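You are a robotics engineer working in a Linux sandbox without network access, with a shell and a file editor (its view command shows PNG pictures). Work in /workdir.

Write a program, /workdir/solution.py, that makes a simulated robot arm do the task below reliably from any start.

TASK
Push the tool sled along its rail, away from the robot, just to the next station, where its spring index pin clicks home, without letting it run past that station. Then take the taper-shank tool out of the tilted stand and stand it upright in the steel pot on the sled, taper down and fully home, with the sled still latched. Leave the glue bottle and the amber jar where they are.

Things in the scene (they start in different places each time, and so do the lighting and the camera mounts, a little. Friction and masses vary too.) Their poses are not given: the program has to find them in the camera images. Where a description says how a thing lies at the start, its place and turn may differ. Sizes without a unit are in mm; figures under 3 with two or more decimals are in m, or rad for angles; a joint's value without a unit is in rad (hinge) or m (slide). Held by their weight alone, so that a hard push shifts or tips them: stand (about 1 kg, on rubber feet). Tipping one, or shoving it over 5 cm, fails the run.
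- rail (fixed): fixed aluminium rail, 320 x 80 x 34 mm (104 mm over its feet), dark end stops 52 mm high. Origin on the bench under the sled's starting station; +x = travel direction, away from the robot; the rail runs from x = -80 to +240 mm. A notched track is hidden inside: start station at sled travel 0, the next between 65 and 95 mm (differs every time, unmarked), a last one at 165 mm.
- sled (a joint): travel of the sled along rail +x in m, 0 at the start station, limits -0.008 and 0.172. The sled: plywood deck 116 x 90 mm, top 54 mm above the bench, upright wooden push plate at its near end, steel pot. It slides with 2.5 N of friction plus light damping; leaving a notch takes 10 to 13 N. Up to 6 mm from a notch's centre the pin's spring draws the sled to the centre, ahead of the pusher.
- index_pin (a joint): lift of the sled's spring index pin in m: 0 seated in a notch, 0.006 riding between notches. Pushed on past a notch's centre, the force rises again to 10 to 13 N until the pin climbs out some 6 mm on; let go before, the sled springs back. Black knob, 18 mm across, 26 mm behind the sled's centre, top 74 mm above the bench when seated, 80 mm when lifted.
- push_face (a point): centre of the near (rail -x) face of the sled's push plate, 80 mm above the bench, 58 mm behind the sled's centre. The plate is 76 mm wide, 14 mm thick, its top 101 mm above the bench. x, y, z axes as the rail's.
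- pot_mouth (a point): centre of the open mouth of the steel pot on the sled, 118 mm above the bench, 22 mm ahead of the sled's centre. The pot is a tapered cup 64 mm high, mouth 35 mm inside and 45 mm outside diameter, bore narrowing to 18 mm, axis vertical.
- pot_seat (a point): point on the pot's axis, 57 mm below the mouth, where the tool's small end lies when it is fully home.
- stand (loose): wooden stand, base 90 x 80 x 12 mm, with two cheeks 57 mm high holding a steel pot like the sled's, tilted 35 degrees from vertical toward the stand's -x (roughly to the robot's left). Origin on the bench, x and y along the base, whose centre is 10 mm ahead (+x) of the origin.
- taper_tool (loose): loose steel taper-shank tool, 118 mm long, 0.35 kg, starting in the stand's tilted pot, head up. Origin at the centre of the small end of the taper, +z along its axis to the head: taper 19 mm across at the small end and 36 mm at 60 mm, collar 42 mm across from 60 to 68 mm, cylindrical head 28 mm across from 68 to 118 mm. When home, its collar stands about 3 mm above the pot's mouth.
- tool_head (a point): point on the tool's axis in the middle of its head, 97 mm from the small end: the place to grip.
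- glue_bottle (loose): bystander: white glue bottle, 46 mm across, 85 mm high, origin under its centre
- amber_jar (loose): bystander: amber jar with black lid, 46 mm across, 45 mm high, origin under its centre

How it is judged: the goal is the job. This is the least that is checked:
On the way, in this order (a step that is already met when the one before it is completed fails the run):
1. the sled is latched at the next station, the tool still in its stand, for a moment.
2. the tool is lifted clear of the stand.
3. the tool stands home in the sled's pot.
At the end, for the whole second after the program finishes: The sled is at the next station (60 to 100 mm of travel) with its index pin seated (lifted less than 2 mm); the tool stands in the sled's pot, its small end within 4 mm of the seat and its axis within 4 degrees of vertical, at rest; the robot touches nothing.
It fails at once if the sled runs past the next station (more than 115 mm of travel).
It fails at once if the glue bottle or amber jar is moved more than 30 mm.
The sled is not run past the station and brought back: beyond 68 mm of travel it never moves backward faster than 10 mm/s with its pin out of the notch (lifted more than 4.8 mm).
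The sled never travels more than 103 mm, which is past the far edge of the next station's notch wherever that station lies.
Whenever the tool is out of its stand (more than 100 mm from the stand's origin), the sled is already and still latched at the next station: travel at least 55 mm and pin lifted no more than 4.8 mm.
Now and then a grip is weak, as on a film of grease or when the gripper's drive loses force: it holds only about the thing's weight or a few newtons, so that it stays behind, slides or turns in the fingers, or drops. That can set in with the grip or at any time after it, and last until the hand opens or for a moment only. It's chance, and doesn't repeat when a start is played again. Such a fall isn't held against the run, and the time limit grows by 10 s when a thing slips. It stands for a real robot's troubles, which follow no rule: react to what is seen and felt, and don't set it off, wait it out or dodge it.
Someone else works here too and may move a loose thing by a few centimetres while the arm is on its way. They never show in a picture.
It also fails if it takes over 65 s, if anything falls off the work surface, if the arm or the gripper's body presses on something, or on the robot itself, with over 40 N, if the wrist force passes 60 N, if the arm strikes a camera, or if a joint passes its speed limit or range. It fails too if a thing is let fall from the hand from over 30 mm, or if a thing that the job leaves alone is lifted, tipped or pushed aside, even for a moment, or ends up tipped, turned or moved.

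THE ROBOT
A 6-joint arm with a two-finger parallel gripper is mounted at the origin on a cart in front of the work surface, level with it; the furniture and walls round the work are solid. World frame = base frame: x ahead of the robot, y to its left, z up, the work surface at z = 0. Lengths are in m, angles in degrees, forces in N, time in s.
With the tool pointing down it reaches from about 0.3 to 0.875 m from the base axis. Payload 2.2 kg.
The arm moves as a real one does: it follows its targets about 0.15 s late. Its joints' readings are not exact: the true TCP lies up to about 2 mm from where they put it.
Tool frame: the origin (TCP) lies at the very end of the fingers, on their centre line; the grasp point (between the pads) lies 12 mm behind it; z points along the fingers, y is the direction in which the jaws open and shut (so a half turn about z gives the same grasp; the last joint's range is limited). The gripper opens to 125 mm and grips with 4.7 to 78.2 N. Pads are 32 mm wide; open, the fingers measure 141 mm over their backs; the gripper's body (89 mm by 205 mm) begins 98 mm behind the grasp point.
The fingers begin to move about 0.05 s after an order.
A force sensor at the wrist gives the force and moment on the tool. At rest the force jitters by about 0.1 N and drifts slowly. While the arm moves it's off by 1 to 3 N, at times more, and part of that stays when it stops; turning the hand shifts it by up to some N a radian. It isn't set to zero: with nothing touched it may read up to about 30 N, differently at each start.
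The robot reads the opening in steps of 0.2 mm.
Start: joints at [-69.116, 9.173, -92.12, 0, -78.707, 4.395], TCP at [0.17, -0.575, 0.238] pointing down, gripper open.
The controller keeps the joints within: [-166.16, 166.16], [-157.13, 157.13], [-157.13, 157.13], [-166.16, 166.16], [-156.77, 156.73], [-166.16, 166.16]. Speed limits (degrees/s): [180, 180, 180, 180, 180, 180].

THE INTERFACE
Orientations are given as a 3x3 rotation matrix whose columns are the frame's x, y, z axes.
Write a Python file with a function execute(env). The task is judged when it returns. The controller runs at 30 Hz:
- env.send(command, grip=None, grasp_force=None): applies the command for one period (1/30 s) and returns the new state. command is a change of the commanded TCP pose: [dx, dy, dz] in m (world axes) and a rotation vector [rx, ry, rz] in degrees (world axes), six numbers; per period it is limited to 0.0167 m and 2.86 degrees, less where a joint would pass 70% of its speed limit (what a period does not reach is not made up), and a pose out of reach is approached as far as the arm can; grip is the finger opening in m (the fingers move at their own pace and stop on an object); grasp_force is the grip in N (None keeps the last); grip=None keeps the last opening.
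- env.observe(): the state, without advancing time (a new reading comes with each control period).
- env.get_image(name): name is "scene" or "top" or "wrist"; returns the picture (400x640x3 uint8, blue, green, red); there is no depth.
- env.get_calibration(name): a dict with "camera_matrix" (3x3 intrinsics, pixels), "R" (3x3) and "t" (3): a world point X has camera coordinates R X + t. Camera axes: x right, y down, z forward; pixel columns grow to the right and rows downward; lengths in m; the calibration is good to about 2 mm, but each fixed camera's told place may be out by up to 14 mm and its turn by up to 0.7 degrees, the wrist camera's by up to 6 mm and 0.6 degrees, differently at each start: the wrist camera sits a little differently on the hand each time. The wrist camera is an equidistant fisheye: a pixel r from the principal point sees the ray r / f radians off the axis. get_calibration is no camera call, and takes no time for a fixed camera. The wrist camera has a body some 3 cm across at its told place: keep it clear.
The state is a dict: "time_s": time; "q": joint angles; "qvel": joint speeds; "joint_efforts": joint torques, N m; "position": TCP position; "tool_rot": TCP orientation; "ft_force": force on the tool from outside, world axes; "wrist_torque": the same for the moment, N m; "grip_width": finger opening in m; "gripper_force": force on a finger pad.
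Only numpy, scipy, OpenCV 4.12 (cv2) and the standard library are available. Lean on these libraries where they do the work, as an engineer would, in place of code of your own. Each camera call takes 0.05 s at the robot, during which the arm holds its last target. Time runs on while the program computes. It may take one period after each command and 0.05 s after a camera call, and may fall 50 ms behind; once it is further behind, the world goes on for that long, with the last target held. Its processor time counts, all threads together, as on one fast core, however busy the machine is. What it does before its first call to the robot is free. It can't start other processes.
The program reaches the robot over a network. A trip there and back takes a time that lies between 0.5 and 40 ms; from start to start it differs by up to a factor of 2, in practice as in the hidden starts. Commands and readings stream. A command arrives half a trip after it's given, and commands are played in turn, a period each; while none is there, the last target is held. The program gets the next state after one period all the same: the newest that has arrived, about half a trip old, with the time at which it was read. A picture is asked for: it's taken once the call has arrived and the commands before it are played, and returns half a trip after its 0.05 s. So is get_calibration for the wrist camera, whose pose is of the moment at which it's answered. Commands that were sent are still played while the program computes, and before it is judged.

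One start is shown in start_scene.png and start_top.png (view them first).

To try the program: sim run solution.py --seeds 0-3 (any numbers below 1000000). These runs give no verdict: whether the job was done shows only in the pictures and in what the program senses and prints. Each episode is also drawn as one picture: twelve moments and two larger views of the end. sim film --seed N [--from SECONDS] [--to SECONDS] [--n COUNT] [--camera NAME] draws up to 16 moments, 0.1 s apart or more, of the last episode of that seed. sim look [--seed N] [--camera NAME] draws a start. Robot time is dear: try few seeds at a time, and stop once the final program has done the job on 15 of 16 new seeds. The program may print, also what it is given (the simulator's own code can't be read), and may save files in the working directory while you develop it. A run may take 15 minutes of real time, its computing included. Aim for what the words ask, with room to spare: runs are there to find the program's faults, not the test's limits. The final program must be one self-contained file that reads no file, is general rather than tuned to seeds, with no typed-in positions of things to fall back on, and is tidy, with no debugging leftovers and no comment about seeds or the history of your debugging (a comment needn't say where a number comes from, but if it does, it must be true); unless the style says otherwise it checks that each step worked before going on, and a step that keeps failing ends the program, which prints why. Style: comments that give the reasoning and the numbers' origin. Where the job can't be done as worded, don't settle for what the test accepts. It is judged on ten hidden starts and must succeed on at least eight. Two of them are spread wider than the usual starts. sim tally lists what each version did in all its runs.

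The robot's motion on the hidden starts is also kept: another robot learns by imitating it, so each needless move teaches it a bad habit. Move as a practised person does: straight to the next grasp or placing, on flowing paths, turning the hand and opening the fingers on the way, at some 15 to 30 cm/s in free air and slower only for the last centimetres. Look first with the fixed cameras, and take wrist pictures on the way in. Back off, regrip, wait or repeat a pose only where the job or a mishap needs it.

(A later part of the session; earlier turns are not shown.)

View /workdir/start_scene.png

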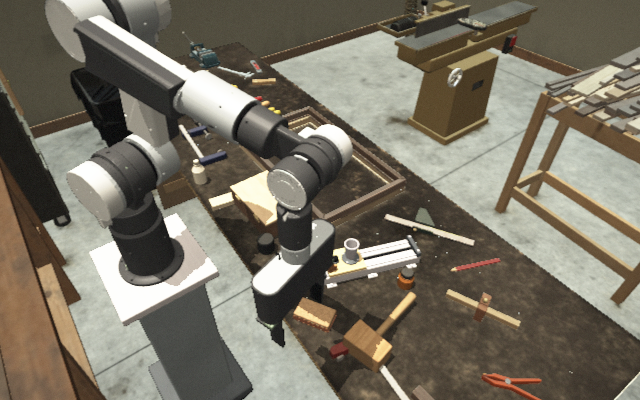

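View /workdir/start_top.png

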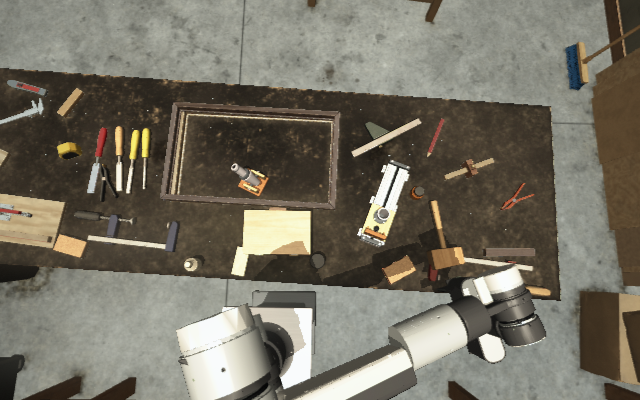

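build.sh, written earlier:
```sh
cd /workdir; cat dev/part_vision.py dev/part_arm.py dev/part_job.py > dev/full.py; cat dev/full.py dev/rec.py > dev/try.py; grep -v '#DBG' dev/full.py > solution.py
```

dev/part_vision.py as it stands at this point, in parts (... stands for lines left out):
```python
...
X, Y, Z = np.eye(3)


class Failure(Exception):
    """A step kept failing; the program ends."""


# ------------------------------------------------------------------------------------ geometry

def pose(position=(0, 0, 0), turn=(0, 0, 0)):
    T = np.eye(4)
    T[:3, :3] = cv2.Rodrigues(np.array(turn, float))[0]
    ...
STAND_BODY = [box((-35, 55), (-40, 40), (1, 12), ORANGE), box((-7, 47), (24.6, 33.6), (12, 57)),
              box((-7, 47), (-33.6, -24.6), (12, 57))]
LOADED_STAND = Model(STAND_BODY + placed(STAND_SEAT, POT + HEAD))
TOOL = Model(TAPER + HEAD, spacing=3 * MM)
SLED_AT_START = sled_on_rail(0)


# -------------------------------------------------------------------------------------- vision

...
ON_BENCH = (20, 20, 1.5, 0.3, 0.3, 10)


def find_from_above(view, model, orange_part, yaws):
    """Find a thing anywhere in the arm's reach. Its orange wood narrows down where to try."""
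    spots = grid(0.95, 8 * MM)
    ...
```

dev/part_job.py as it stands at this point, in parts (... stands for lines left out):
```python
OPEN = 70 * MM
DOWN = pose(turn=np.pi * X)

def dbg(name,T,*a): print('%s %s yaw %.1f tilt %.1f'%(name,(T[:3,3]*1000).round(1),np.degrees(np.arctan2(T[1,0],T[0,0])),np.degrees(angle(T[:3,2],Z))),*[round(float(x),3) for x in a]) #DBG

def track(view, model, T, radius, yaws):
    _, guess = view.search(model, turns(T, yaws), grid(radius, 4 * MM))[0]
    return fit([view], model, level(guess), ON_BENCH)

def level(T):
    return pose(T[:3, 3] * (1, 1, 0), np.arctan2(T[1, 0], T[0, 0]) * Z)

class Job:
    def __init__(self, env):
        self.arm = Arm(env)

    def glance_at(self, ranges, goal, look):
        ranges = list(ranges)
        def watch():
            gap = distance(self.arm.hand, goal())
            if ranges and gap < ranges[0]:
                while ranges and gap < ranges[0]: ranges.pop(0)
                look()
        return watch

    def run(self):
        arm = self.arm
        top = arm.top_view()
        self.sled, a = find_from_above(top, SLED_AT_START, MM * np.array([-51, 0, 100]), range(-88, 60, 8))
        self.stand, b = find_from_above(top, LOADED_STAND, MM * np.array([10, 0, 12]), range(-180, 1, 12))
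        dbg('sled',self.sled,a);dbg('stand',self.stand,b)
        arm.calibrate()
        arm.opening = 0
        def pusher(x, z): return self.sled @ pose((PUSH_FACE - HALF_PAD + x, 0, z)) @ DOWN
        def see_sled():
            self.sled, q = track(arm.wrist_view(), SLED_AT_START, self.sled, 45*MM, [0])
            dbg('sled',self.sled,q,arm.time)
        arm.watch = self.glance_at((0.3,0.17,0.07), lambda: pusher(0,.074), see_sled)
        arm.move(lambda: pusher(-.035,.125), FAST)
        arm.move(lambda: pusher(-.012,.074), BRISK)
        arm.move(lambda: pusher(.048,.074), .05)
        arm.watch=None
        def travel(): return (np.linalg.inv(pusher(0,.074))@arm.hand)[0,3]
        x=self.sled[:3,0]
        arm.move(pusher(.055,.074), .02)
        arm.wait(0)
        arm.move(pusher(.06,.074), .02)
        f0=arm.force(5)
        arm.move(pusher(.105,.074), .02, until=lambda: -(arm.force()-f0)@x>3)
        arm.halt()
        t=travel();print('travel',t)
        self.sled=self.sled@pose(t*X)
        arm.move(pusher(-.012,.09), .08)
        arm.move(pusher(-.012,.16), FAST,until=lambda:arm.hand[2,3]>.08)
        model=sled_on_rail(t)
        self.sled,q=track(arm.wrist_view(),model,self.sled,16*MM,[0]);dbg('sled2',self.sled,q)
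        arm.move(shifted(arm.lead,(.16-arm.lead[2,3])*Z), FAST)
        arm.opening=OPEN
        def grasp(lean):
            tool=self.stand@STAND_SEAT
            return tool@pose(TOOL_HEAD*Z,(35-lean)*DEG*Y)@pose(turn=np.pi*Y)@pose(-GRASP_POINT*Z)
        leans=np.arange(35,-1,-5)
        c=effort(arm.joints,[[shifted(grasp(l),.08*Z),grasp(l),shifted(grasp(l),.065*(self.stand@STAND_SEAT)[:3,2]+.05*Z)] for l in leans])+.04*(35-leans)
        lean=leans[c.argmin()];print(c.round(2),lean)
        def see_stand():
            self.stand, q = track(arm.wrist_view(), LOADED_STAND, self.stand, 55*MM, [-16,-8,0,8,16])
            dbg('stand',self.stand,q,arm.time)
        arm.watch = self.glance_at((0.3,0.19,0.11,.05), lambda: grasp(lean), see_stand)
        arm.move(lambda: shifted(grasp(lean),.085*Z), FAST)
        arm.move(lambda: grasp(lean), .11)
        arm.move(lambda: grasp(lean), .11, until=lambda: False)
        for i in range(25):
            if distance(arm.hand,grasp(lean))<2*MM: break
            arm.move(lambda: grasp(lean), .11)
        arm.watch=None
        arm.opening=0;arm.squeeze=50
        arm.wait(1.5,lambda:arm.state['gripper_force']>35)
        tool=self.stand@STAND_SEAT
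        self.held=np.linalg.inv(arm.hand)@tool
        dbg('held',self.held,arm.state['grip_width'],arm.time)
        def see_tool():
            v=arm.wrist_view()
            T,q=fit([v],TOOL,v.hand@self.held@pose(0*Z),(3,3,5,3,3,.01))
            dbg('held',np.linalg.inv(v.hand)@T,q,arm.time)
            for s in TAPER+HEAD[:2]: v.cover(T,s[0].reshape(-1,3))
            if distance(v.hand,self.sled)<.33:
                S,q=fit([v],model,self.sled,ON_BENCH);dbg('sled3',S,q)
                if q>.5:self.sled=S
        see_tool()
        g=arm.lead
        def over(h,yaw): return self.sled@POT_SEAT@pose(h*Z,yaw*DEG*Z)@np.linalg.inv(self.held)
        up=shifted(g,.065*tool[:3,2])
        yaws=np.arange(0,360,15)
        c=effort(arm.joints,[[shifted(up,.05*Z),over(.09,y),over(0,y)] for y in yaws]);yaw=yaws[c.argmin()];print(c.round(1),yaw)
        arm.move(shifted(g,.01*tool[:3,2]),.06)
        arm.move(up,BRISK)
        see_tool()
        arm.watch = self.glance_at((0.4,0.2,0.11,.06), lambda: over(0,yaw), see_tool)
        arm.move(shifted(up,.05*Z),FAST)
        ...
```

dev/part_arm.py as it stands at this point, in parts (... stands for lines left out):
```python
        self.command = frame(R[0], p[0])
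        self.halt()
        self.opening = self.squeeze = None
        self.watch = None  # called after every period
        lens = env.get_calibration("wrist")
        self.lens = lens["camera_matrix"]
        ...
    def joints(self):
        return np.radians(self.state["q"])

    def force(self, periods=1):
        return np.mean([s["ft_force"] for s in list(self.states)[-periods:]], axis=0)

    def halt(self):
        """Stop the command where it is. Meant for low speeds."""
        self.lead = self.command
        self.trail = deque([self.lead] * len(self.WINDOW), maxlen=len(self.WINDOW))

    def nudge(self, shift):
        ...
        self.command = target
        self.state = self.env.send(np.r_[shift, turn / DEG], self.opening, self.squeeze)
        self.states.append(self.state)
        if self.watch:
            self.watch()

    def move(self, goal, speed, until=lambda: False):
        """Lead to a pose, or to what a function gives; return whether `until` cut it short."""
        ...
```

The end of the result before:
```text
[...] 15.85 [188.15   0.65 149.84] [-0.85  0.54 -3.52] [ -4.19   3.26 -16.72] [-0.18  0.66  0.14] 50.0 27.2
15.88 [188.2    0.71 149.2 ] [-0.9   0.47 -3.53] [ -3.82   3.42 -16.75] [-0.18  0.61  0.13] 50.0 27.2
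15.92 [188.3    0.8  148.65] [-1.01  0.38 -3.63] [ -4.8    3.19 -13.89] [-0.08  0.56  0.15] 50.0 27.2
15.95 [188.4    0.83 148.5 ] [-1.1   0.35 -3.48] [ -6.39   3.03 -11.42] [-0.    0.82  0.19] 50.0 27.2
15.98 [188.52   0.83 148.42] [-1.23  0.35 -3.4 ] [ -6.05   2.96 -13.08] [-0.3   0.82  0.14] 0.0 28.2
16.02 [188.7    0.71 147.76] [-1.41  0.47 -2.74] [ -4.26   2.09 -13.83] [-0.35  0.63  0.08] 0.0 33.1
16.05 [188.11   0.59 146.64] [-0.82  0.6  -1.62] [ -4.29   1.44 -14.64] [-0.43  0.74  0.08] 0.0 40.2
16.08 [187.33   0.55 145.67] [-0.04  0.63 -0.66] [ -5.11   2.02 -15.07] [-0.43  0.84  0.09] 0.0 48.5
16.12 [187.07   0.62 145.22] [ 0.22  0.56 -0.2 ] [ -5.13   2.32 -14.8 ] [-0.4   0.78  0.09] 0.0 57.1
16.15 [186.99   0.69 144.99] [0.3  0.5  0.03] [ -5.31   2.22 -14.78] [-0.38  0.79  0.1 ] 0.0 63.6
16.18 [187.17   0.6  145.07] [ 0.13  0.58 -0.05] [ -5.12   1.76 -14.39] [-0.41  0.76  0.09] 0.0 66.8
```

```bash
cd /workdir; python3 - <<'E'
s=open('dev/part_vision.py').read()
s=s.replace('''class Failure(Exception):
    """A step kept failing; the program ends."""
''','''class Failure(Exception):
    """A step kept failing; the program ends."""


class Mishap(Exception):
    """The tool is not where it should be; the program looks for it and tries again."""
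''')
s=s.replace('''TOOL = Model(TAPER + HEAD, spacing=3 * MM)
''','''TOOL = Model(TAPER + HEAD, spacing=3 * MM)
TOOL_IN_POT = Model(POT + HEAD, spacing=3 * MM)
TOOL_TOP = Model(HEAD, spacing=3 * MM)
''').replace("TOOL_IN_POT = Model(POT + HEAD, spacing=3 * MM)\n","")
i=s.index('def find_from_above')
s=s[:i]+'''def level(T):
    """T put flat on the bench."""
    return pose(T[:3, 3] * (1, 1, 0), np.arctan2(T[1, 0], T[0, 0]) * Z)


def squared(tool):
    """A leaning tool's frame, turned about its axis as in the stand: y level, x rising."""
    y = unit(np.cross(tool[:3, 2], Z))
    return frame(np.c_[np.cross(y, tool[:3, 2]), y, tool[:3, 2]], tool[:3, 3])


def find_from_above(view, model, orange_part, yaws):
    """Find a thing anywhere in the arm's reach. Its orange wood narrows down where to try."""
    spots = grid(0.95, 8 * MM)
    spots = spots[(spots[:, 0] > 0.2) & (np.linalg.norm(spots, axis=1) > 0.28)]
    orange = cv2.dilate(view.cues[ORANGE], np.ones((7, 7)))
    spots = spots[view.at(orange, view.project(pose(orange_part[2] * Z), spots)) > 0.3]
    if not len(spots):
        return None, 0
    middle = np.median(spots, axis=0)
    poses = [T @ pose(-orange_part * (1, 1, 0)) for T in turns(pose(middle), yaws)]
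    found = []
    for _, T in view.search(model, poses, spots - middle)[:3]:
        found += view.search(model, turns(T, (-4, 0, 4)), grid(12 * MM, 3 * MM))
    score, T = max(found, key=lambda hit: hit[0])
    return fit([view], model, T, ON_BENCH, reaches=(2, 2))[0], score


def track(view, model, T, radius, yaws=(0,)):
    """Find a thing that stands on the bench within `radius` of T."""
    _, guess = view.search(model, turns(level(T), yaws), grid(radius, 4 * MM))[0]
    return fit([view], model, guess, ON_BENCH)


def find_in_pot(view, seat):
    """The tool's pose if it stands in the pot with this seat, home or caught higher up."""
    _, guess = view.search(TOOL_TOP, [seat], np.arange(0, 24, 3)[:, None] * MM * seat[:3, 2])[0]
    return fit([view], TOOL_TOP, guess, (1, 1, 6, 3, 3, 0))


def find_in_hand(view, expected):
    """The held tool's pose. Between flat pads it can slide and turn only in their plane."""
    to_head = pose(TOOL_HEAD * Z)

    def refine(T):
        T, quality = fit([view], TOOL, T, (5, 1.5, 8, 0.7, 5, 0))
        return quality, T

    found = [refine(expected)]
    if found[0][0] < 0.8:
        poses = [T @ np.linalg.inv(to_head) for T in turns(expected @ to_head, range(-48, 49, 8), Y)]
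        offsets = grid(36 * MM, 4 * MM, view.hand[:3, [0, 2]].T)
        found += [refine(T) for _, T in view.search(TOOL, poses, offsets)[:3]]
    quality, T = max(found, key=lambda hit: hit[0])
    return T, quality


LYING = (10, 10, 10, 8, 8, 0)  # how far a first sighting of the fallen tool may be out


def find_fallen(view, around, radius):
    """The tool lying on the bench, or on something low, within `radius` of a point."""
    found = []
    steel = cv2.resize(view.cues[STEEL], view.covered.shape[::-1])
    for height in (20 * MM, 55 * MM, 95 * MM):  # of the head; its collar holds it 21 mm up
        centre = pose(around * (1, 1, 0) + height * Z)
        spots = grid(radius, 7 * MM)
        spots = spots[view.at(steel, view.project(centre, spots)) > 0.4]
        if len(spots):
            poses = [T @ pose(turn=-90 * DEG * Y) @ pose(-TOOL_HEAD * Z)
                     for T in turns(centre, range(0, 360, 15))]
            found += view.search(TOOL, poses, spots)[:3]
    best = None, 0
    for _, T in sorted(found, key=lambda hit: -hit[0])[:6]:
        T, quality = track_fallen([view], T, 12 * MM)
        if quality > best[1]:
            best = T, quality
    return best


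def track_fallen(views, T, radius):
    to_collar = pose(64 * MM * Z)
    poses = [turned @ np.linalg.inv(to_collar) for swung in turns(T @ to_collar, (-7, 0, 7), X)
             for turned in turns(swung, (-9, 0, 9), Y)]
    _, guess = views[-1].search(TOOL, poses, grid(radius, 4 * MM))[0]
    T, quality = fit(views, TOOL, guess, LYING, reaches=(5, 4, 3, 2))
    return squared(T), quality
'''
open('dev/part_vision.py','w').write(s)
s=open('dev/part_arm.py').read()
s=s.replace('''    def force(self, periods=1):
        return np.mean([s["ft_force"] for s in list(self.states)[-periods:]], axis=0)
''','''    def reading(self, name, periods=1):
        """The mean of a sensor's last readings."""
        return np.mean([s[name] for s in list(self.states)[-periods:]], axis=0)

    def jolt(self):
        """How much the wrist force has changed in 0.3 s: too short for its drift to matter."""
        forces = [s["ft_force"] for s in list(self.states)[-12:]]
        return np.linalg.norm(forces[-1] - np.mean(forces[:4], axis=0))
''')
i=s.index('    def nudge');j=s.index('    def tick')
s=s[:i]+s[j:]
s=s.replace("self.watch = None  # called after every period","self.watchers = []  # functions called after every period")
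s=s.replace('''        if self.watch:
            self.watch()
''','''        for watcher in self.watchers:
            watcher()
''')
s=s.replace('''    def halt(self):
        """Stop the command where it is. Meant for low speeds."""
        self.lead = self.command
''','''    def halt(self, at=None):
        """Drop the motion under way and hold the present command, or a pose close to it."""
        self.lead = self.command if at is None else at
''')
open('dev/part_arm.py','w').write(s)
E
cat > dev/part_job.py <<'E'


# ----------------------------------------------------------------------------------------- job

FAST, BRISK, NEAR, SLOW = 0.27, 0.17, 0.11, 0.025  # m/s
GRASP_POINT = 12 * MM     # behind the TCP
HALF_PAD = 16 * MM
OPEN = 70 * MM            # 21 mm to spare on either side of the tool's head
OPEN_ON_BENCH = 48 * MM   # narrower, to fit between a fallen tool and its neighbours
SQUEEZE = 55              # N; ample for a 3.4 N tool held 35 mm from its centre of mass
CLEARANCE = 0.145         # height at which to pass over things; the sled's pot is 0.118 high
GOOD_FIT = 0.55           # share of an outline on edges; true fits gave 0.7 and more
ATTEMPTS = 5


def dbg(name,T,*a): print('%s %s yaw %.1f tilt %.1f'%(name,(T[:3,3]*1000).round(1),np.degrees(np.arctan2(T[1,0],T[0,0])),np.degrees(angle(T[:3,2],Z))),*[round(float(x),3) for x in a]) #DBG
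class Job:
    def __init__(self, env):
        self.arm = Arm(env)
        self.sled = self.stand = self.tool = None  # poses in the world
        self.sled_model = SLED_AT_START
        self.lies = "stand"  # where the tool is while not held: "stand", "pot" or "bench"
        self.views = []      # of a fallen tool, since it came to rest
        self.held = None     # the tool's pose in the hand

    def run(self):
        self.survey()
        self.index_sled()
        for _ in range(ATTEMPTS):
            try:
                self.pick()
                self.lift()
                self.seat()
            except Mishap as mishap:
                print(f"{self.arm.time:.1f} s: {mishap}")
                self.let_go()
            if self.find_tool():
                print("Done: the sled is latched at the next station and the tool is home in it.")
                return
        raise Failure(f"the tool is still not home after {ATTEMPTS} attempts")

    def glances(self, ranges, goal, look):
        """A watcher that looks once as the hand comes within each of the ranges of its goal."""
        ranges = list(ranges)

        def watcher():
            gap = distance(self.arm.hand, goal())
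            if ranges and gap < max(ranges):
                ranges[:] = [r for r in ranges if r <= gap]
                look()
        return watcher

    def survey(self):
        """Find the rail (pointing away from the robot) and the stand (leaning to its left)."""
        for _ in range(3):
            view = self.arm.top_view()
            self.sled, sled_score = find_from_above(
                view, SLED_AT_START, MM * np.array([-51, 0, 100]), range(-88, 60, 8))
            self.stand, stand_score = find_from_above(
                view, LOADED_STAND, MM * np.array([10, 0, 12]), range(-180, 1, 12))
            dbg('top sled',self.sled,sled_score);dbg('top stand',self.stand,stand_score) #DBG
            if min(sled_score, stand_score) > 0.5:
                break
        else:
            raise Failure("the top camera does not show both the rail and the stand")
        self.tool = self.stand @ STAND_SEAT
        if not any(self.arm.calibrate() for _ in range(3)):
            raise Failure("the wrist camera does not show the finger pads")

    # ---- the sled

    def see_sled(self, radius, view=None):
        sled, quality = track(view or self.arm.wrist_view(), self.sled_model, self.sled, radius)
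        dbg('sled',sled,quality,self.arm.time) #DBG
        if quality > GOOD_FIT:
            self.sled = sled
        return quality > GOOD_FIT

    def pusher(self, ahead, height=72 * MM):
        """The shut fingers, upright, with their front edge `ahead` of the push face. At 72 mm they
        cover the plate's upper 29 mm and pass 20 mm over the rail's end stop."""
        return self.sled @ pose((PUSH_FACE - HALF_PAD + ahead, 0, height), np.pi * X)

    def index_sled(self):
        arm = self.arm
        arm.opening = 0
        sightings = []
        arm.watchers = [self.glances((0.2, 0.1), lambda: self.pusher(0),
                                     lambda: sightings.append(self.see_sled(50 * MM)))]
        arm.move(lambda: self.pusher(-40 * MM, 0.13), FAST)
        if not any(sightings):
            arm.arrive()
            if not self.see_sled(60 * MM):
                raise Failure("the wrist camera does not show the sled")
        arm.move(lambda: self.pusher(-14 * MM), BRISK)
        start = self.sled
        travel = 0
        for _ in range(3):
            pushed, clicked = self.push(travel)
            self.sled = self.sled @ pose((pushed - travel) * X)
            self.sled_model = sled_on_rail(pushed)
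            # Off the plate and up, which is also the way to the stand; look while leaving.
            arm.move(self.pusher(-12 * MM, 0.095), NEAR)
            arm.move(self.pusher(-12 * MM, CLEARANCE + 15 * MM), BRISK)
            seen = any(self.see_sled(20 * MM) for _ in range(2))
            travel = (np.linalg.inv(start) @ self.sled)[0, 3]
            print('pushed %.1f clicked %s travel %.1f'%(pushed*1000,clicked,travel*1000)) #DBG
            # A true click leaves the sled some 6 mm ahead of the fingers that pushed it.
            if seen and 60 * MM < travel < 100 * MM and (not clicked or travel > pushed + 2 * MM):
                return
            if not seen or travel > 100 * MM:
                break
            arm.move(self.pusher(-14 * MM), BRISK)
        raise Failure("the sled could not be confirmed latched at the next station")

    def push(self, travel):
        """Push the sled on from `travel` until its pin finds the next notch.

        The click shows as the load vanishing, when the spring draws the sled ahead. Should that
        go unnoticed, the notch's far side soon resists. The load is taken from the wrist moment,
        which is several times steadier than the force. Returns the fingers' travel and whether
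        the click was felt.
        """
        arm = self.arm
        rail_y, origin = self.sled[:3, 1], np.linalg.inv(self.pusher(-travel))
        lever = 0.25  # m; the moment per newton of push, as measured
        unloaded, loads, clicked = deque(maxlen=4), [], False

        def felt_notch():
            nonlocal clicked
            where, moment = (origin @ arm.hand)[0, 3], arm.reading("wrist_torque") @ rail_y
            if where < travel - 3 * MM or not unloaded:
                unloaded.append(moment)
            load = (moment - np.median(unloaded)) / lever
            if load > 38:
                raise Failure("the sled does not give way")
            if where > 35 * MM and (loads or load > 1.5):
                loads.append(load)
            if where < 52 * MM or not loads:
                return False
            sliding = np.median(loads[-30:])
            clicked = len(loads) > 6 and load < 0.35 * sliding
            return clicked or load > min(sliding, 6) + 4

        def lead(to, speed, height=76 * MM):
            return arm.move(self.pusher(to - travel, height), speed, felt_notch)

        # The arm dips as it bends under the load; a slight rise keeps it from bearing on the sled.
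        # The click comes from 59 mm on. From there the arm's 0.15 s lag must stay under 6 mm.
        found = travel < 30 * MM and (lead(travel, 0.05, 72 * MM) or lead(travel + 16 * MM, 0.04)
                                      or lead(52 * MM, 0.07))
        found = found or lead(101 * MM, SLOW) or arm.wait(0.5, felt_notch)
        arm.watchers = []
        arm.halt()
        if not found:
            raise Failure("no notch was felt within the next station's range")
        return (origin @ arm.hand)[0, 3], clicked

    # ---- picking the tool up

    def see_tool(self):
        """Update the lying tool's pose; someone may have moved the stand by a few centimetres."""
        view = self.arm.wrist_view()
        if self.lies == "stand":
            stand, quality = track(view, LOADED_STAND, self.stand, 16 * MM)
            if quality < 0.8:
                wide = track(view, LOADED_STAND, self.stand, 72 * MM, range(-24, 25, 8))
                stand, quality = max((stand, quality), wide, key=lambda hit: hit[1])
            dbg('stand',stand,quality,self.arm.time) #DBG
            if quality > GOOD_FIT:
                self.stand, self.tool = stand, stand @ STAND_SEAT
        elif self.lies == "bench":
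            tool, quality = track_fallen([view], self.tool, 32 * MM)
            dbg('fallen',tool,quality,self.arm.time) #DBG
            if quality > GOOD_FIT:
                # Several views fix its height and slope better than one, unless it has rolled on.
                self.views.append(view)
                joint, joint_quality = fit(self.views[-3:], TOOL, tool, LYING)
                dbg('  joint',joint,joint_quality) #DBG
                self.tool = squared(joint) if joint_quality > 0.85 * quality else tool

    def choose_grip(self):
        """The hand's pose in the tool's frame.

        The jaws shut level, so the hand may lean less than the tool does. In a pot it grips along
        the axis as far as reach allows; on the bench it stays near upright, over the clutter.
        """
        tilt = angle(self.tool[:3, 2], Z) / DEG
        leans = {"stand": range(35, -1, -5), "pot": (tilt,), "bench": (15, 7, 0)}[self.lies]
        spins = range(0, 360, 30) if self.lies == "pot" else (0, 180)
        options = [(pose(TOOL_HEAD * Z, (tilt - lean) * DEG * Y) @ pose(turn=np.pi * Y)
                    @ pose(GRASP_POINT * Z, spin * DEG * Z), 0.04 * (leans[0] - lean))
                   for lean in leans for spin in spins]
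        routes = [[shifted(self.tool @ grip, 85 * MM * Z), self.tool @ grip,
                   self.way_out(self.tool @ grip)[-1]] for grip, _ in options]
        costs = effort(self.arm.joints, routes) + [cost for _, cost in options]
        print('grip cost',costs.round(1)) #DBG
        return options[costs.argmin()][0]

    def way_out(self, hand):
        """Poses that draw the tool out of a pot along its axis, and raise it over everything."""
        draw = 30 * MM * Z if self.lies == "bench" else (POT_DEPTH + 8 * MM) * self.tool[:3, 2]
        rise = max(CLEARANCE - self.tool[2, 3], 0.21 - hand[2, 3]) - draw[2]
        return [shifted(hand, draw), shifted(hand, draw + max(rise, 0) * Z)]

    def come_down(self, goal, above, speed):
        """Lead over a goal and straight down onto it. If a picture moves the goal late, line up
        again first. Returns whether the way was free."""
        arm = self.arm
        for _ in range(4):
            arm.move(lambda: shifted(goal(), above * Z), FAST)
            aim = goal()
            stopped = arm.move(goal, speed, lambda: distance(goal(), aim) > 8 * MM
                               or distance(arm.hand, aim) < above and arm.jolt() > 10)
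            if not stopped:
                return True
            if distance(goal(), aim) <= 8 * MM:
                break
            if distance(arm.hand, goal()) < above:
                arm.halt()
        arm.halt(shifted(arm.hand, 3 * MM * Z))
        return False

    def pick(self):
        arm = self.arm
        fallen = self.lies == "bench"
        arm.opening, arm.squeeze = OPEN_ON_BENCH if fallen else OPEN, SQUEEZE
        grip = self.choose_grip()

        def goal():
            hand = self.tool @ grip
            lowest = hand[2, 3] - HALF_PAD * abs(hand[2, 0])
            return shifted(hand, max(4 * MM - lowest, 0) * Z)  # keep the fingertips off the bench

        offset = (np.linalg.inv(goal()) @ arm.lead)[:3, 3]
        lined_up = abs(offset[1]) < 8 * MM and np.linalg.norm(offset) < 0.1
        arm.watchers = [self.glances((0.22, 0.12, 0.065), goal, self.see_tool)]
        if not (lined_up or self.come_down(goal, 0.11 if fallen else 0.085,
                                           0.06 if fallen else NEAR)):
            raise Mishap("the way down to the tool is blocked")
        aim = goal()
        for _ in range(2 * RATE):
            arm.move(goal, NEAR)
            if distance(goal(), aim) > 12 * MM or arm.jolt() > 10:
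                arm.halt()
                raise Mishap("the tool is not where it was")
            if distance(arm.hand, goal()) < 4 * MM:
                break
        arm.watchers = []
        arm.opening = 0
        arm.wait(0.8, lambda: arm.state["gripper_force"] > 0.7 * SQUEEZE)
        print('gripped',round(arm.time,2),arm.state['grip_width'],arm.state['gripper_force']) #DBG
        if abs(arm.state["grip_width"] - 28 * MM) > 4 * MM:
            raise Mishap("the fingers did not close on the tool's head")
        if arm.state["gripper_force"] < 0.5 * SQUEEZE:
            raise Mishap("the grip is weak")
        # The pads centre the tool and square it to the jaws.
        tool = np.linalg.inv(arm.hand) @ self.tool
        axis = unit(tool[:3, 2] * (1, 0, 1))
        self.held = frame(np.c_[np.cross(Y, axis), Y, axis], tool[:3, 3] * (1, 0, 1))

    # ---- carrying and seating it

    def still_held(self):
        if self.arm.state["grip_width"] < 22 * MM:
            raise Mishap("the tool slipped out of the fingers")

    def see_held(self):
        """Update the tool's pose in the hand; return the view with the tool masked out."""
        view = self.arm.wrist_view()
        tool, quality = find_in_hand(view, view.hand @ self.held)
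        dbg('held',np.linalg.inv(view.hand)@tool,quality,self.arm.time,self.arm.state['gripper_force']) #DBG
        if quality > GOOD_FIT:
            self.held = np.linalg.inv(view.hand) @ tool
        view.cover(view.hand @ self.held, np.vstack([rings[k] for rings, _ in TAPER + HEAD
                                                     for k in (0, 1)]))
        return view

    def lift(self):
        arm = self.arm
        gripped, rest = arm.hand, self.tool
        looked = False

        def check_it_follows():
            nonlocal looked
            if not looked and distance(arm.hand, gripped) > 14 * MM:
                looked = True
                before = self.held
                self.see_held()
                if distance(before, self.held) > 8 * MM and distance(arm.hand @ self.held, rest) < 12 * MM:
                    raise Mishap("the tool stayed behind")

        arm.watchers = [self.still_held, check_it_follows]
        drawn, raised = self.way_out(arm.lead)
        arm.move(drawn, NEAR + 0.03)
        arm.move(raised, FAST)

    def seat(self):
        arm = self.arm

        def holding_at(height, yaw):
            return self.sled @ POT_SEAT @ pose(height * Z, yaw * DEG * Z) @ np.linalg.inv(self.held)

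        def look():
            view = self.see_held()
            self.see_sled(8 * MM, view)

        yaws = np.arange(0, 360, 20)
        routes = [[arm.lead, holding_at(95 * MM, yaw), holding_at(0, yaw)] for yaw in yaws]
        costs = effort(arm.joints, routes)
        print('yaw cost',costs.round(1)) #DBG
        yaw = yaws[costs.argmin()]
        for _ in range(3):
            # The last look comes with the tip still 25 mm above the mouth.
            arm.watchers = arm.watchers[:2] + [
                self.glances((0.17, 0.085), lambda: holding_at(0, yaw), look)]
            if self.come_down(lambda: holding_at(12 * MM, yaw), 85 * MM, NEAR) and self.feel_home(
                    lambda: holding_at(-6 * MM, yaw)):
                break
            print(f"{arm.time:.1f} s: the tool caught on its way into the pot")
            arm.move(holding_at(95 * MM, yaw), NEAR)
            arm.arrive(5 * MM)
        else:
            raise Failure("the tool does not go into the pot")
        arm.watchers = []
        dbg('tip',np.linalg.inv(self.sled@POT_SEAT)@arm.hand@self.held,arm.time) #DBG
        self.lies, self.tool = "pot", self.sled @ POT_SEAT
        self.let_go()

    def feel_home(self, goal):
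        """Lower the last centimetre until the pot takes the tool's weight. The arm is springy
        enough for the taper to centre it; pressing harder would only wedge it."""
        arm = self.arm
        carried = deque(maxlen=6)

        def height():
            return (arm.hand @ self.held)[2, 3] - (self.sled @ POT_SEAT)[2, 3]

        def landed():
            force = arm.reading("ft_force")[2]
            if height() > 10 * MM or not carried:
                carried.append(force)
                return arm.jolt() > 10
            return force - np.median(carried) > 4

        if not arm.move(goal, SLOW, landed):
            arm.wait(0.6, landed)
        arm.halt(frame(arm.command[:3, :3], np.r_[arm.command[:2, 3], arm.hand[2, 3]]))
        return height() < 10 * MM

    # ---- finding where it has ended up

    def let_go(self):
        """Stop, open, and rise until the fingertips are well above a standing tool's top."""
        arm = self.arm
        arm.watchers = []
        arm.halt()
        arm.opening = OPEN_ON_BENCH if arm.hand[2, 3] < 0.09 else OPEN
        arm.wait(0.3, lambda: arm.state["grip_width"] > 34 * MM)
        top = 0.215 if self.lies == "pot" else 0.17
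        if arm.lead[2, 3] < top:
            arm.move(shifted(arm.lead, (top - arm.lead[2, 3]) * Z), BRISK)
        arm.arrive(3 * MM)

    def find_tool(self):
        """Find the tool after letting go of it or losing it; return whether it is home."""
        arm = self.arm
        here = arm.hand[:3, 3]
        for vantage in (None, None, (0, 0), (0.05, 0.2), (0.05, -0.2), (-0.15, 0)):
            if vantage is not None:
                spot = here[:2] + vantage
                spot *= np.clip(np.linalg.norm(spot), 0.36, 0.72) / np.linalg.norm(spot)
                arm.opening = 0.125
                arm.move(pose(np.r_[spot, 0.28], np.arctan2(spot[1], spot[0]) * Z)
                         @ pose(turn=np.pi * X), FAST)
                arm.arrive(3 * MM)
            view = arm.wrist_view()
            if distance(view.hand, self.sled) < 0.4:
                self.see_sled(8 * MM, view)
                seat = self.sled @ POT_SEAT
                tool, quality = find_in_pot(view, seat)
                dbg('in pot',np.linalg.inv(seat)@tool,quality,arm.time) #DBG
                if quality > GOOD_FIT + 0.1:
                    self.lies, self.tool = "pot", tool
                    return tool[2, 3] - seat[2, 3] < 3 * MM and angle(tool[:3, 2], Z) < 3 * DEG
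            if distance(view.hand, self.stand) < 0.4:
                stand, _ = track(view, LOADED_STAND, self.stand, 56 * MM, (-16, -8, 0, 8, 16))
                tool, quality = find_in_pot(view, stand @ STAND_SEAT)
                dbg('in stand',np.linalg.inv(stand@STAND_SEAT)@tool,quality,arm.time) #DBG
                if quality > GOOD_FIT + 0.1:
                    self.lies, self.stand, self.tool = "stand", stand, tool
                    return False
            tool, quality = find_fallen(view, arm.hand[:3, 3], 0.32)
            if tool is not None: dbg('on bench',tool,quality,arm.time) #DBG
            if quality > GOOD_FIT and self.wait_for_rest(tool):
                return False
        raise Failure("the tool is lost: it is in neither pot and not seen on the bench")

    def wait_for_rest(self, tool):
        """Follow a fallen tool until it stops rolling; return whether it stayed in sight."""
        for _ in range(20):
            self.arm.wait(0.2)
            view = self.arm.wrist_view()
            before, (tool, quality) = tool, track_fallen([view], tool, 40 * MM)
            dbg('  rest',tool,quality,self.arm.time) #DBG
            if quality < GOOD_FIT:
                return False
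            heads = [view.project(T, TOOL_HEAD * Z) for T in (before, tool)]
            if np.linalg.norm(heads[1] - heads[0]) < 1:
                break
        self.lies, self.tool, self.views = "bench", tool, [view]
        return True


def execute(env):
    try:
        Job(env).run()
    except Failure as why:
        print("Stopped:", why)
E
sh dev/build.sh; time sim run dev/try.py --seeds 1-4
```

```text
seed 1: ran (52.68 s, 2.65 s of it while the program computed)
  peaks (forces smoothed over 0.04 s; joint_speed as a share of its limit): {'wrist_N': 50.65, 'joint_speed': 0.48}
  printed:
    top sled [ 435.9 -280.4   -0.1] yaw -3.8 tilt 0.0 0.847
    top stand [438.1 159.4  -0.1] yaw -88.9 tilt 0.0 0.802
    cal 0.8040540540540541 [[-3.82 -3.96  0.36]
     [ 0.09 -0.   -0.21]]
    sled [ 446.5 -295.2   -0.8] yaw -3.5 tilt 0.0 0.848 1.6
    sled [ 446.4 -299.2   -0.2] yaw -3.8 tilt 0.1 0.875 2.083
    sled [ 520.5 -303.8    0.2] yaw -3.9 tilt 0.1 0.805 5.2
    pushed 70.8 clicked True travel 74.2
    grip cost [2.  3.7 2.1 3.9 2.3 4.  2.4 4.1 2.6 4.3 2.8 4.4 2.9 4.5 3.1 4.6]
    stand [448.9 143.3   0. ] yaw -88.1 tilt 0.1 0.906 6.692
    stand [449.3 142.7   0. ] yaw -88.1 tilt 0.2 0.89 7.142
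    stand [449.2 141.8  -0.1] yaw -88.2 tilt 0.2 0.877 7.7
    gripped 8.6 0.027186 55.03333291675517
    held [-0.3  0.1 83.7] yaw 180.0 tilt 179.4 0.783 9.183 54.988
    yaw cost [20.1 27.3 34.6 41.9 49.2  2.6  2.3  2.1  1.9  1.8  1.8  1.8  2.   2.1  2.4  2.6  5.6 12.8]
    held [-0.2 -0.1 84.9] yaw -180.0 tilt 179.8 0.903 11.208 54.987
    sled [ 520.1 -307.7   -0.3] yaw -4.3 tilt 0.0 0.86 11.208
    held [-64.7   0.   70.1] yaw 179.9 tilt 147.7 0.851 11.892 54.989
    sled [ 519.  -304.    -0.2] yaw -4.0 tilt 0.1 0.764 11.892
    tip [ 0.6  0.  -5.3] yaw -160.0 tilt 0.1 14.425
    sled [ 519.1 -303.2    0.1] yaw -4.0 tilt 0.1 0.793 15.508
    in pot [-0.2 -0.1  0.2] yaw 0.0 tilt 0.7 0.495 15.508
    on bench [ 579.7 -262.    52. ] yaw 3.1 tilt 110.3 0.856 15.508
      rest [ 577.1 -263.1   64.7] yaw 3.2 tilt 112.8 0.94 15.883
    grip cost [ 2.2 18.6  2.4 19.1  2.5 19.9]
    fallen [ 575.9 -263.8   69.7] yaw 3.3 tilt 113.7 0.941 16.367
      joint [ 575.6 -263.8   72. ] yaw 3.3 tilt 114.1 0.946
    fallen [ 575.  -263.7   75.8] yaw 2.7 tilt 114.8 0.968 16.992
      joint [ 574.9 -263.9   75.5] yaw 2.7 tilt 114.7 0.957
    fallen [ 575.8 -263.8   79.5] yaw 2.8 tilt 116.4 0.875 17.842
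      joint [ 574.9 -264.    76.5] yaw 2.8 tilt 114.8 0.926
    18.1 s: the way down to the tool is blocked
    sled [ 514.8 -304.2   -0.2] yaw -3.8 tilt 0.0 0.703 19.325
    in pot [-0.  0.  0.] yaw -0.0 tilt 0.0 0.0 19.325
    on bench [ 681.4 -363.    66.9] yaw -85.3 tilt 87.5 0.505 19.325
    sled [ 514.8 -304.4   -0.3] yaw -3.7 tilt 0.0 0.716 19.508
    in pot [ 0. -0.  0.] yaw 0.0 tilt 0.0 0.0 19.508
    on bench [ 676.2 -253.2   13.1] yaw 6.5 tilt 79.6 0.453 19.508
    sled [ 514.9 -303.4   -0.2] yaw -4.0 tilt 0.0 0.676 20.55
    in pot [ 0.   0.  -1.9] yaw -0.0 tilt 1.0 0.437 20.55
    on bench [ 680.3 -261.2   62.9] yaw -179.2 tilt 103.0 0.55 20.55
      rest [ 677.  -261.3   74.4] yaw -179.0 tilt 110.3 0.623 20.95
    grip cost [3.4 1.7 4.5 1.8 5.6 1.8]
    fallen [ 686.6 -260.1   89.4] yaw -178.4 tilt 115.7 0.515 21.567
    fallen [ 675.8 -256.4   85. ] yaw -174.7 tilt 118.9 0.482 22.092
    fallen [ 673.6 -256.1   84. ] yaw -174.4 tilt 120.1 0.435 22.875
    23.3 s: the way down to the tool is blocked
    sled [ 515.1 -303.2   -0.1] yaw -3.9 tilt 0.0 0.603 24.558
    in pot [ 0.  -0.  -0.2] yaw 0.0 tilt 0.4 0.075 24.558
    on bench [ 665.  -242.6    6.7] yaw 83.0 tilt 81.6 0.497 24.558
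    sled [ 517.2 -303.2   -0.4] yaw -4.2 tilt 0.0 0.608 24.725
    in pot [-0.  -0.1  0.9] yaw -0.0 tilt 1.0 0.1 24.725
    on bench [ 663.2 -242.4    5.9] yaw 85.0 tilt 81.5 0.503 24.725
    sled [ 517.7 -303.7   -0.6] yaw -3.9 tilt 0.1 0.792 25.85
    in pot [ 0.5 -0.  -2.3] yaw -0.0 tilt 1.2 0.544 25.85
    on bench [ 654.5 -245.3   22.1] yaw -91.2 tilt 96.8 0.535 25.85
    sled [ 517.2 -305.7   -0.4] yaw -3.5 tilt 0.1 0.841 27.367
    in pot [-0.1  0.   0.8] yaw 0.0 tilt 0.7 0.212 27.367
    in stand [ 0. -0.  0.] yaw -0.0 tilt 0.0 0.0 27.367
    on bench [ 682.1 -356.3    7.4] yaw -8.5 tilt 83.3 0.5 27.367
    sled [ 518.6 -302.4   -0.6] yaw -3.9 tilt 0.1 0.811 29.425
    in pot [ 0.1 -0.1 -2.4] yaw 0.0 tilt 1.6 0.482 29.425
    on bench [ 647.9 -370.8   35.7] yaw -95.8 tilt 78.5 0.564 29.425
      rest [ 648.  -372.5   34.8] yaw -97.0 tilt 58.1 0.488 29.8
    sled [ 519.4 -304.3    0.7] yaw -3.9 tilt 0.0 0.794 31.258
    in pot [ 0.6 -0.2  5.6] yaw 0.0 tilt 2.2 0.767 31.258
    grip cost [4.6 9.4 2.9 2.4 1.9 1.4 0.9 0.7 1.  1.5 2.  2.5]
    gripped 33.85 0.000394 0.0
    33.9 s: the fingers did not close on the tool's head
    sled [ 518.9 -303.4   -0.4] yaw -3.9 tilt 0.1 0.78 35.008
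    in pot [ 0.3  0.1 -0.7] yaw 0.0 tilt 1.5 0.411 35.008
    on bench [ 656.3 -361.9   19.5] yaw -90.0 tilt 76.3 0.527 35.008
    sled [ 519.1 -303.6   -0.5] yaw -3.8 tilt 0.1 0.803 35.175
    in pot [0.3 0.1 0. ] yaw 0.0 tilt 1.5 0.418 35.175
    on bench [ 681.9 -265.2   62.1] yaw 173.2 tilt 112.1 0.526 35.175
    sled [ 518.3 -303.6   -0.1] yaw -3.9 tilt 0.2 0.844 36.125
    in pot [ 0.4 -0.2 -0.1] yaw -0.0 tilt 1.7 0.476 36.125
    on bench [ 688.9 -258.2   29.9] yaw 177.4 tilt 102.3 0.581 36.125
      rest [ 686.1 -260.6   41.1] yaw 175.5 tilt 109.5 0.55 36.517
    sled [ 517.7 -305.4   -0.7] yaw -3.9 tilt 0.1 0.774 37.867
    in pot [ 0.1  0.1 -3.1] yaw -0.0 tilt 1.3 0.291 37.867
    in stand [0.  0.1 0.2] yaw -0.0 tilt 1.2 0.175 37.867
    on bench [ 685.4 -253.2   64.5] yaw -169.2 tilt 100.1 0.596 37.867
      rest [ 684.1 -252.5   65.6] yaw -168.4 tilt 101.6 0.573 38.258
    grip cost [3.  1.7 3.4 1.8 3.7 1.9]
    fallen [ 683.3 -251.6   66.5] yaw -168.5 tilt 104.5 0.612 39.042
      joint [ 682.8 -249.9   73.2] yaw -168.4 tilt 105.8 0.549
    fallen [ 676.2 -256.    81.1] yaw -174.1 tilt 118.8 0.539 39.558
    fallen [ 679.4 -258.3   82.6] yaw -176.6 tilt 116.6 0.391 40.383
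    gripped 43.25 0.022064 61.7675197580229
    43.2 s: the fingers did not close on the tool's head
    sled [ 518.2 -302.7   -0.5] yaw -4.5 tilt 0.1 0.647 44.767
    in pot [-0.  0.  0.] yaw 0.0 tilt 0.0 0.0 44.767
    on bench [ 575.5 -295.     2.9] yaw 178.4 tilt 88.7 0.391 44.767
    sled [ 518.2 -302.8   -0.4] yaw -4.4 tilt 0.0 0.721 44.942
    in pot [0. 0. 0.] yaw 0.0 tilt 0.0 0.0 44.942
    on bench [ 693.2 -249.9   29.6] yaw -165.2 tilt 104.0 0.448 44.942
    sled [ 518.1 -303.6   -0.5] yaw -4.0 tilt 0.1 0.817 46.242
    in pot [ 0.4  0.2 -3.3] yaw 0.0 tilt 0.8 0.51 46.242
    on bench [ 654.6 -245.5   21.8] yaw -91.7 tilt 98.7 0.509 46.242
    sled [ 516.1 -305.7   -0.5] yaw -3.7 tilt 0.1 0.814 47.717
    in pot [-0.1  0.   0.1] yaw 0.0 tilt 0.7 0.211 47.717
    on bench [ 683.  -339.7   31.5] yaw -176.2 tilt 102.4 0.538 47.717
    sled [ 518.8 -302.4   -0.5] yaw -3.8 tilt 0.1 0.8 49.75
    in pot [ 0.1 -0.1 -2.1] yaw 0.0 tilt 1.7 0.512 49.75
    on bench [ 647.7 -365.7   20.4] yaw -96.4 tilt 75.0 0.534 49.75
    sled [ 519.2 -304.2    0.8] yaw -3.9 tilt 0.1 0.828 51.3
    in pot [ 0.5 -0.2  5.5] yaw 0.0 tilt 1.4 0.767 51.3
    Stopped: the tool is still not home after 5 attempts
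    data/run_4_819.pkl
seed 2: ran (33.65 s, 0.34 s of it while the program computed)
  peaks (forces smoothed over 0.04 s; joint_speed as a share of its limit): {'wrist_N': 22.21, 'joint_speed': 0.57}
  printed:
    top sled [ 453.6 -347.1   -0.1] yaw -13.6 tilt 0.0 0.805
    top stand [407.8 208.3  -0. ] yaw -100.9 tilt 0.0 0.772
    cal 0.8378378378378378 [[-6.05  1.27  1.4 ]
     [-0.14 -0.    0.07]]
    sled [ 443.8 -349.5   -0.5] yaw -13.8 tilt 0.1 0.829 1.417
    sled [ 444.8 -347.3   -0.4] yaw -13.0 tilt 0.0 0.738 1.875
    sled [ 524.2 -369.6    0.3] yaw -13.8 tilt 0.1 0.798 5.292
    pushed 77.9 clicked True travel 82.4
    grip cost [2.  4.  2.2 4.  2.4 4.2 2.5 4.3 2.7 4.5 2.8 4.6 3.  4.8 3.2 4.9]
    stand [396.9 202.9  -0.3] yaw -100.8 tilt 0.0 0.912 7.142
    stand [397.5 202.8   0.1] yaw -100.5 tilt 0.2 0.885 7.592
    stand [397.6 201.3  -0.5] yaw -100.8 tilt 0.3 0.948 8.183
    gripped 9.08 0.027186 55.014197977725416
    held [ -1.4   0.4 101.6] yaw 180.0 tilt 179.7 0.855 9.633 11.312
    9.6 s: the tool stayed behind
    in stand [ 0.5  0.  -1.8] yaw -0.0 tilt 0.1 0.959 10.517
    grip cost [0.5 3.9 0.8 3.8 1.1 3.9 1.5 4.1 1.8 4.3 2.1 4.5 2.5 4.7 2.8 4.8]
    stand [397.5 201.4  -0. ] yaw -100.8 tilt 0.2 0.959 10.608
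    gripped 11.88 0.027186 55.021857095416635
    held [ 1.1 -0.1 86.5] yaw -180.0 tilt 179.3 0.786 12.425 55.0
    yaw cost [18.9 26.2 33.5 40.9 48.1  2.5  2.3  2.1  2.   1.9  1.9  1.9  2.1  2.3  2.5  2.8  4.1 11.5]
    held [-77.2   0.4  67.1] yaw 179.9 tilt 141.2 0.978 14.942 54.999
    sled [ 523.8 -372.4   -0.5] yaw -14.2 tilt 0.1 0.781 14.942
    held [-77.1   0.4  66.8] yaw 179.9 tilt 141.1 0.87 16.033 55.0
    sled [ 516.8 -369.    -0. ] yaw -12.9 tilt 0.0 0.525 16.033
    tip [-0.1 -0.1 -5.8] yaw -160.0 tilt 0.0 17.633
    sled [ 523.1 -368.1    0.1] yaw -13.7 tilt 0.0 0.671 18.683
    in pot [-0.1  0.  -0.7] yaw 0.0 tilt 1.0 0.542 18.683
    on bench [ 582.1 -372.4   51.6] yaw 178.3 tilt 81.1 0.953 18.683
      rest [ 579.9 -372.    60.7] yaw -2.0 tilt 94.3 0.845 19.05
      rest [ 581.4 -372.2   53.6] yaw 178.2 tilt 81.8 0.977 19.308
      rest [ 579.5 -372.    58.5] yaw 178.2 tilt 83.2 0.936 19.558
    grip cost [ 2.5 20.   2.6 20.4  2.6 21. ]
    fallen [ 580.  -372.1   57. ] yaw 178.2 tilt 82.5 0.942 19.642
      joint [ 580.4 -372.1   55.9] yaw 178.2 tilt 82.3 0.939
    fallen [ 580.6 -372.4   57.4] yaw 177.9 tilt 85.4 0.859 20.658
      joint [ 581.6 -372.4   53.4] yaw 177.9 tilt 82.2 0.948
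    fallen [ 580.1 -372.2   53.3] yaw 177.9 tilt 82.8 0.838 21.617
      joint [ 581.6 -372.4   53.6] yaw 177.9 tilt 82.0 0.916
    gripped 22.85 0.02758 54.604400396347046
    held [-91.4   0.2  24.3] yaw 180.0 tilt 111.1 0.958 23.4 54.998
    yaw cost [53.1 18.6  3.2  3.3  3.4  3.8  4.2  7.  12.8  4.1  3.5  3.   2.7  2.6  2.9 19.1 43.9 35.4]
    held [-92.5   0.3  24.4] yaw 180.0 tilt 110.4 0.896 23.65 54.998
    sled [ 516.7 -367.4    0. ] yaw -13.9 tilt 0.0 0.85 23.65
    held [-92.    0.2  24.1] yaw 180.0 tilt 110.7 0.979 25.508 54.998
    sled [ 516.7 -375.4    0. ] yaw -13.9 tilt 0.0 0.0 25.508
    26.3 s: the tool caught on its way into the pot
    held [-91.7   0.2  23.6] yaw 180.0 tilt 110.8 1.0 27.492 54.998
    sled [ 516.7 -375.4    0. ] yaw -13.9 tilt 0.0 0.0 27.492
    held [-91.8   0.2  23.3] yaw 180.0 tilt 110.7 1.0 28.075 54.998
    sled [ 516.7 -375.4    0. ] yaw -13.9 tilt 0.0 0.0 28.075
    28.7 s: the tool caught on its way into the pot
    held [-91.8   0.1  23.5] yaw 180.0 tilt 110.7 1.0 29.967 54.997
    sled [ 516.7 -375.4    0. ] yaw -13.9 tilt 0.0 0.0 29.967
    held [-91.8   0.1  23.4] yaw 180.0 tilt 110.7 1.0 30.55 54.997
    sled [ 516.7 -375.4    0. ] yaw -13.9 tilt 0.0 0.0 30.55
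    31.2 s: the tool caught on its way into the pot
    Stopped: the tool does not go into the pot
    data/run_3_924.pkl
seed 3: ran (20.38 s, 0.23 s of it while the program computed)
  peaks (forces smoothed over 0.04 s; joint_speed as a share of its limit): {'wrist_N': 22.92, 'joint_speed': 0.22}
  printed:
    top sled [ 452.4 -417.1   -0.1] yaw -25.9 tilt 0.0 0.809
    top stand [617.2  54.7  -0. ] yaw -104.8 tilt 0.0 0.832
    cal 0.722972972972973 [[-1.45  0.16 -0.96]
     [ 0.04 -0.05 -0.08]]
    sled [ 453.3 -404.5   -0.3] yaw -25.8 tilt 0.0 0.892 1.317
    sled [ 452.4 -405.7    0.1] yaw -25.7 tilt 0.0 0.825 1.808
    sled [ 513.5 -434.7    0.4] yaw -25.7 tilt 0.1 0.824 4.658
    pushed 62.4 clicked True travel 67.6
    grip cost [2.  3.4 2.1 3.5 2.2 3.6 2.4 3.8 2.6 3.9 2.7 4.  2.9 4.1 3.1 4.3]
    stand [618.1  65.8   0.2] yaw -104.9 tilt 0.1 0.951 6.242
    stand [617.8  65.6   0.5] yaw -104.9 tilt 0.1 0.928 6.8
    stand [617.2  64.9   0.4] yaw -105.0 tilt 0.1 0.873 7.35
    gripped 8.25 0.027186 55.04795837474376
    held [-0.6  0.  80.8] yaw -180.0 tilt 178.7 0.89 8.833 55.0
    yaw cost [15.9 23.1 30.3 37.6 44.9 52.2  2.4  2.2  2.   1.8  1.7  1.7  1.8  1.9  2.1  2.4  2.6  8.7]
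    held [-0.6 -0.1 80.8] yaw -180.0 tilt 178.7 0.881 11.058 54.999
    sled [ 511.5 -436.    -0.5] yaw -25.9 tilt 0.1 0.848 11.058
    held [-1.4 -0.1 78.3] yaw -180.0 tilt 177.6 0.921 11.742 55.0
    sled [ 512.6 -434.4   -0.2] yaw -25.8 tilt 0.0 0.769 11.742
    12.6 s: the tool caught on its way into the pot
    held [-1.4 -0.1 77.4] yaw -180.0 tilt 177.5 0.919 13.892 55.001
    sled [ 512.1 -434.    -0.1] yaw -25.8 tilt 0.0 0.784 13.892
    held [-1.4 -0.2 77.1] yaw -180.0 tilt 177.4 0.919 14.483 55.001
    sled [ 512.3 -434.2   -0.1] yaw -25.9 tilt 0.0 0.766 14.483
    15.2 s: the tool caught on its way into the pot
    held [-1.4 -0.1 77. ] yaw -180.0 tilt 177.4 0.919 16.533 55.001
    sled [ 512.3 -434.1   -0.1] yaw -25.8 tilt 0.0 0.771 16.533
    held [-1.4 -0.2 77.1] yaw -180.0 tilt 177.4 0.919 17.117 55.001
    sled [ 512.3 -434.2   -0.1] yaw -25.8 tilt 0.0 0.791 17.117
    17.9 s: the tool caught on its way into the pot
    Stopped: the tool does not go into the pot
    data/run_2_680.pkl
seed 4: ran (16.75 s, 0.19 s of it while the program computed)
  peaks (forces smoothed over 0.04 s; joint_speed as a share of its limit): {'wrist_N': 24.85, 'joint_speed': 0.28}
  printed:
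    top sled [ 346.6 -315.5   -0.1] yaw -28.4 tilt 0.0 0.853
    top stand [430.  200.   -0.1] yaw -100.9 tilt 0.0 0.856
    cal 0.7635135135135135 [[ 0.32  1.36 -2.44]
     [-0.2   0.01  0.5 ]]
    sled [ 356.7 -319.4   -2.4] yaw -27.0 tilt 0.2 0.607 1.383
    sled [ 358.3 -319.6   -1.4] yaw -27.1 tilt 0.0 0.566 1.875
    sled [ 432.6 -358.4   -1.5] yaw -26.7 tilt 0.0 0.504 5.492
    sled [ 432.3 -358.3   -2. ] yaw -26.8 tilt 0.0 0.6 5.55
    pushed 80.2 clicked True travel 83.5
    grip cost [2.2 3.7 2.3 3.9 2.5 4.  2.6 4.2 2.8 4.3 2.9 4.4 3.1 4.6 3.3 4.7]
    stand [433.6 197.8  -1.2] yaw -100.1 tilt 0.1 0.744 7.267
    stand [434.1 197.6  -1.8] yaw -100.1 tilt 0.1 0.772 7.75
    stand [435.1 196.7  -3. ] yaw -99.7 tilt 0.4 0.837 8.342
    gripped 9.24 0.027186 54.99456404708326
    held [-0.7 -0.3 88.9] yaw 180.0 tilt 179.7 0.728 9.825 54.949
    yaw cost [15.4 22.7 30.1 37.5 44.8 52.2  2.5  2.3  2.1  2.   2.   2.   2.1  2.2  2.4  2.7  3.   8.1]
    held [-1.1 -0.6 88.7] yaw -180.0 tilt 179.8 0.88 12.242 54.948
    sled [ 432.1 -358.4   -0.9] yaw -26.5 tilt 0.1 0.623 12.242
    held [-1.4 -0.8 88.1] yaw -180.0 tilt 179.5 0.841 12.933 54.949
    sled [ 431.4 -359.4   -0.5] yaw -26.6 tilt 0.0 0.742 12.933
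    tip [ 0.1 -0.5 -4.3] yaw -160.0 tilt 0.0 14.333
    sled [ 431.8 -358.7   -0.6] yaw -27.2 tilt 0.0 0.634 15.45
    in pot [-0.4 -0.1 -1.7] yaw 0.0 tilt 0.7 0.748 15.45
    Done: the sled is latched at the next station and the tool is home in it.
    data/run_1_136.pkl
seed 1 drawn, picture: /workdir/pics/film_7_1.png
seed 2 drawn, picture: /workdir/pics/film_7_2.png
seed 3 drawn, picture: /workdir/pics/film_7_3.png
seed 4 drawn, picture: /workdir/pics/film_7_4.png
4 run

real	1m32.278s
user	0m0.026s
sys	0m0.017s
```

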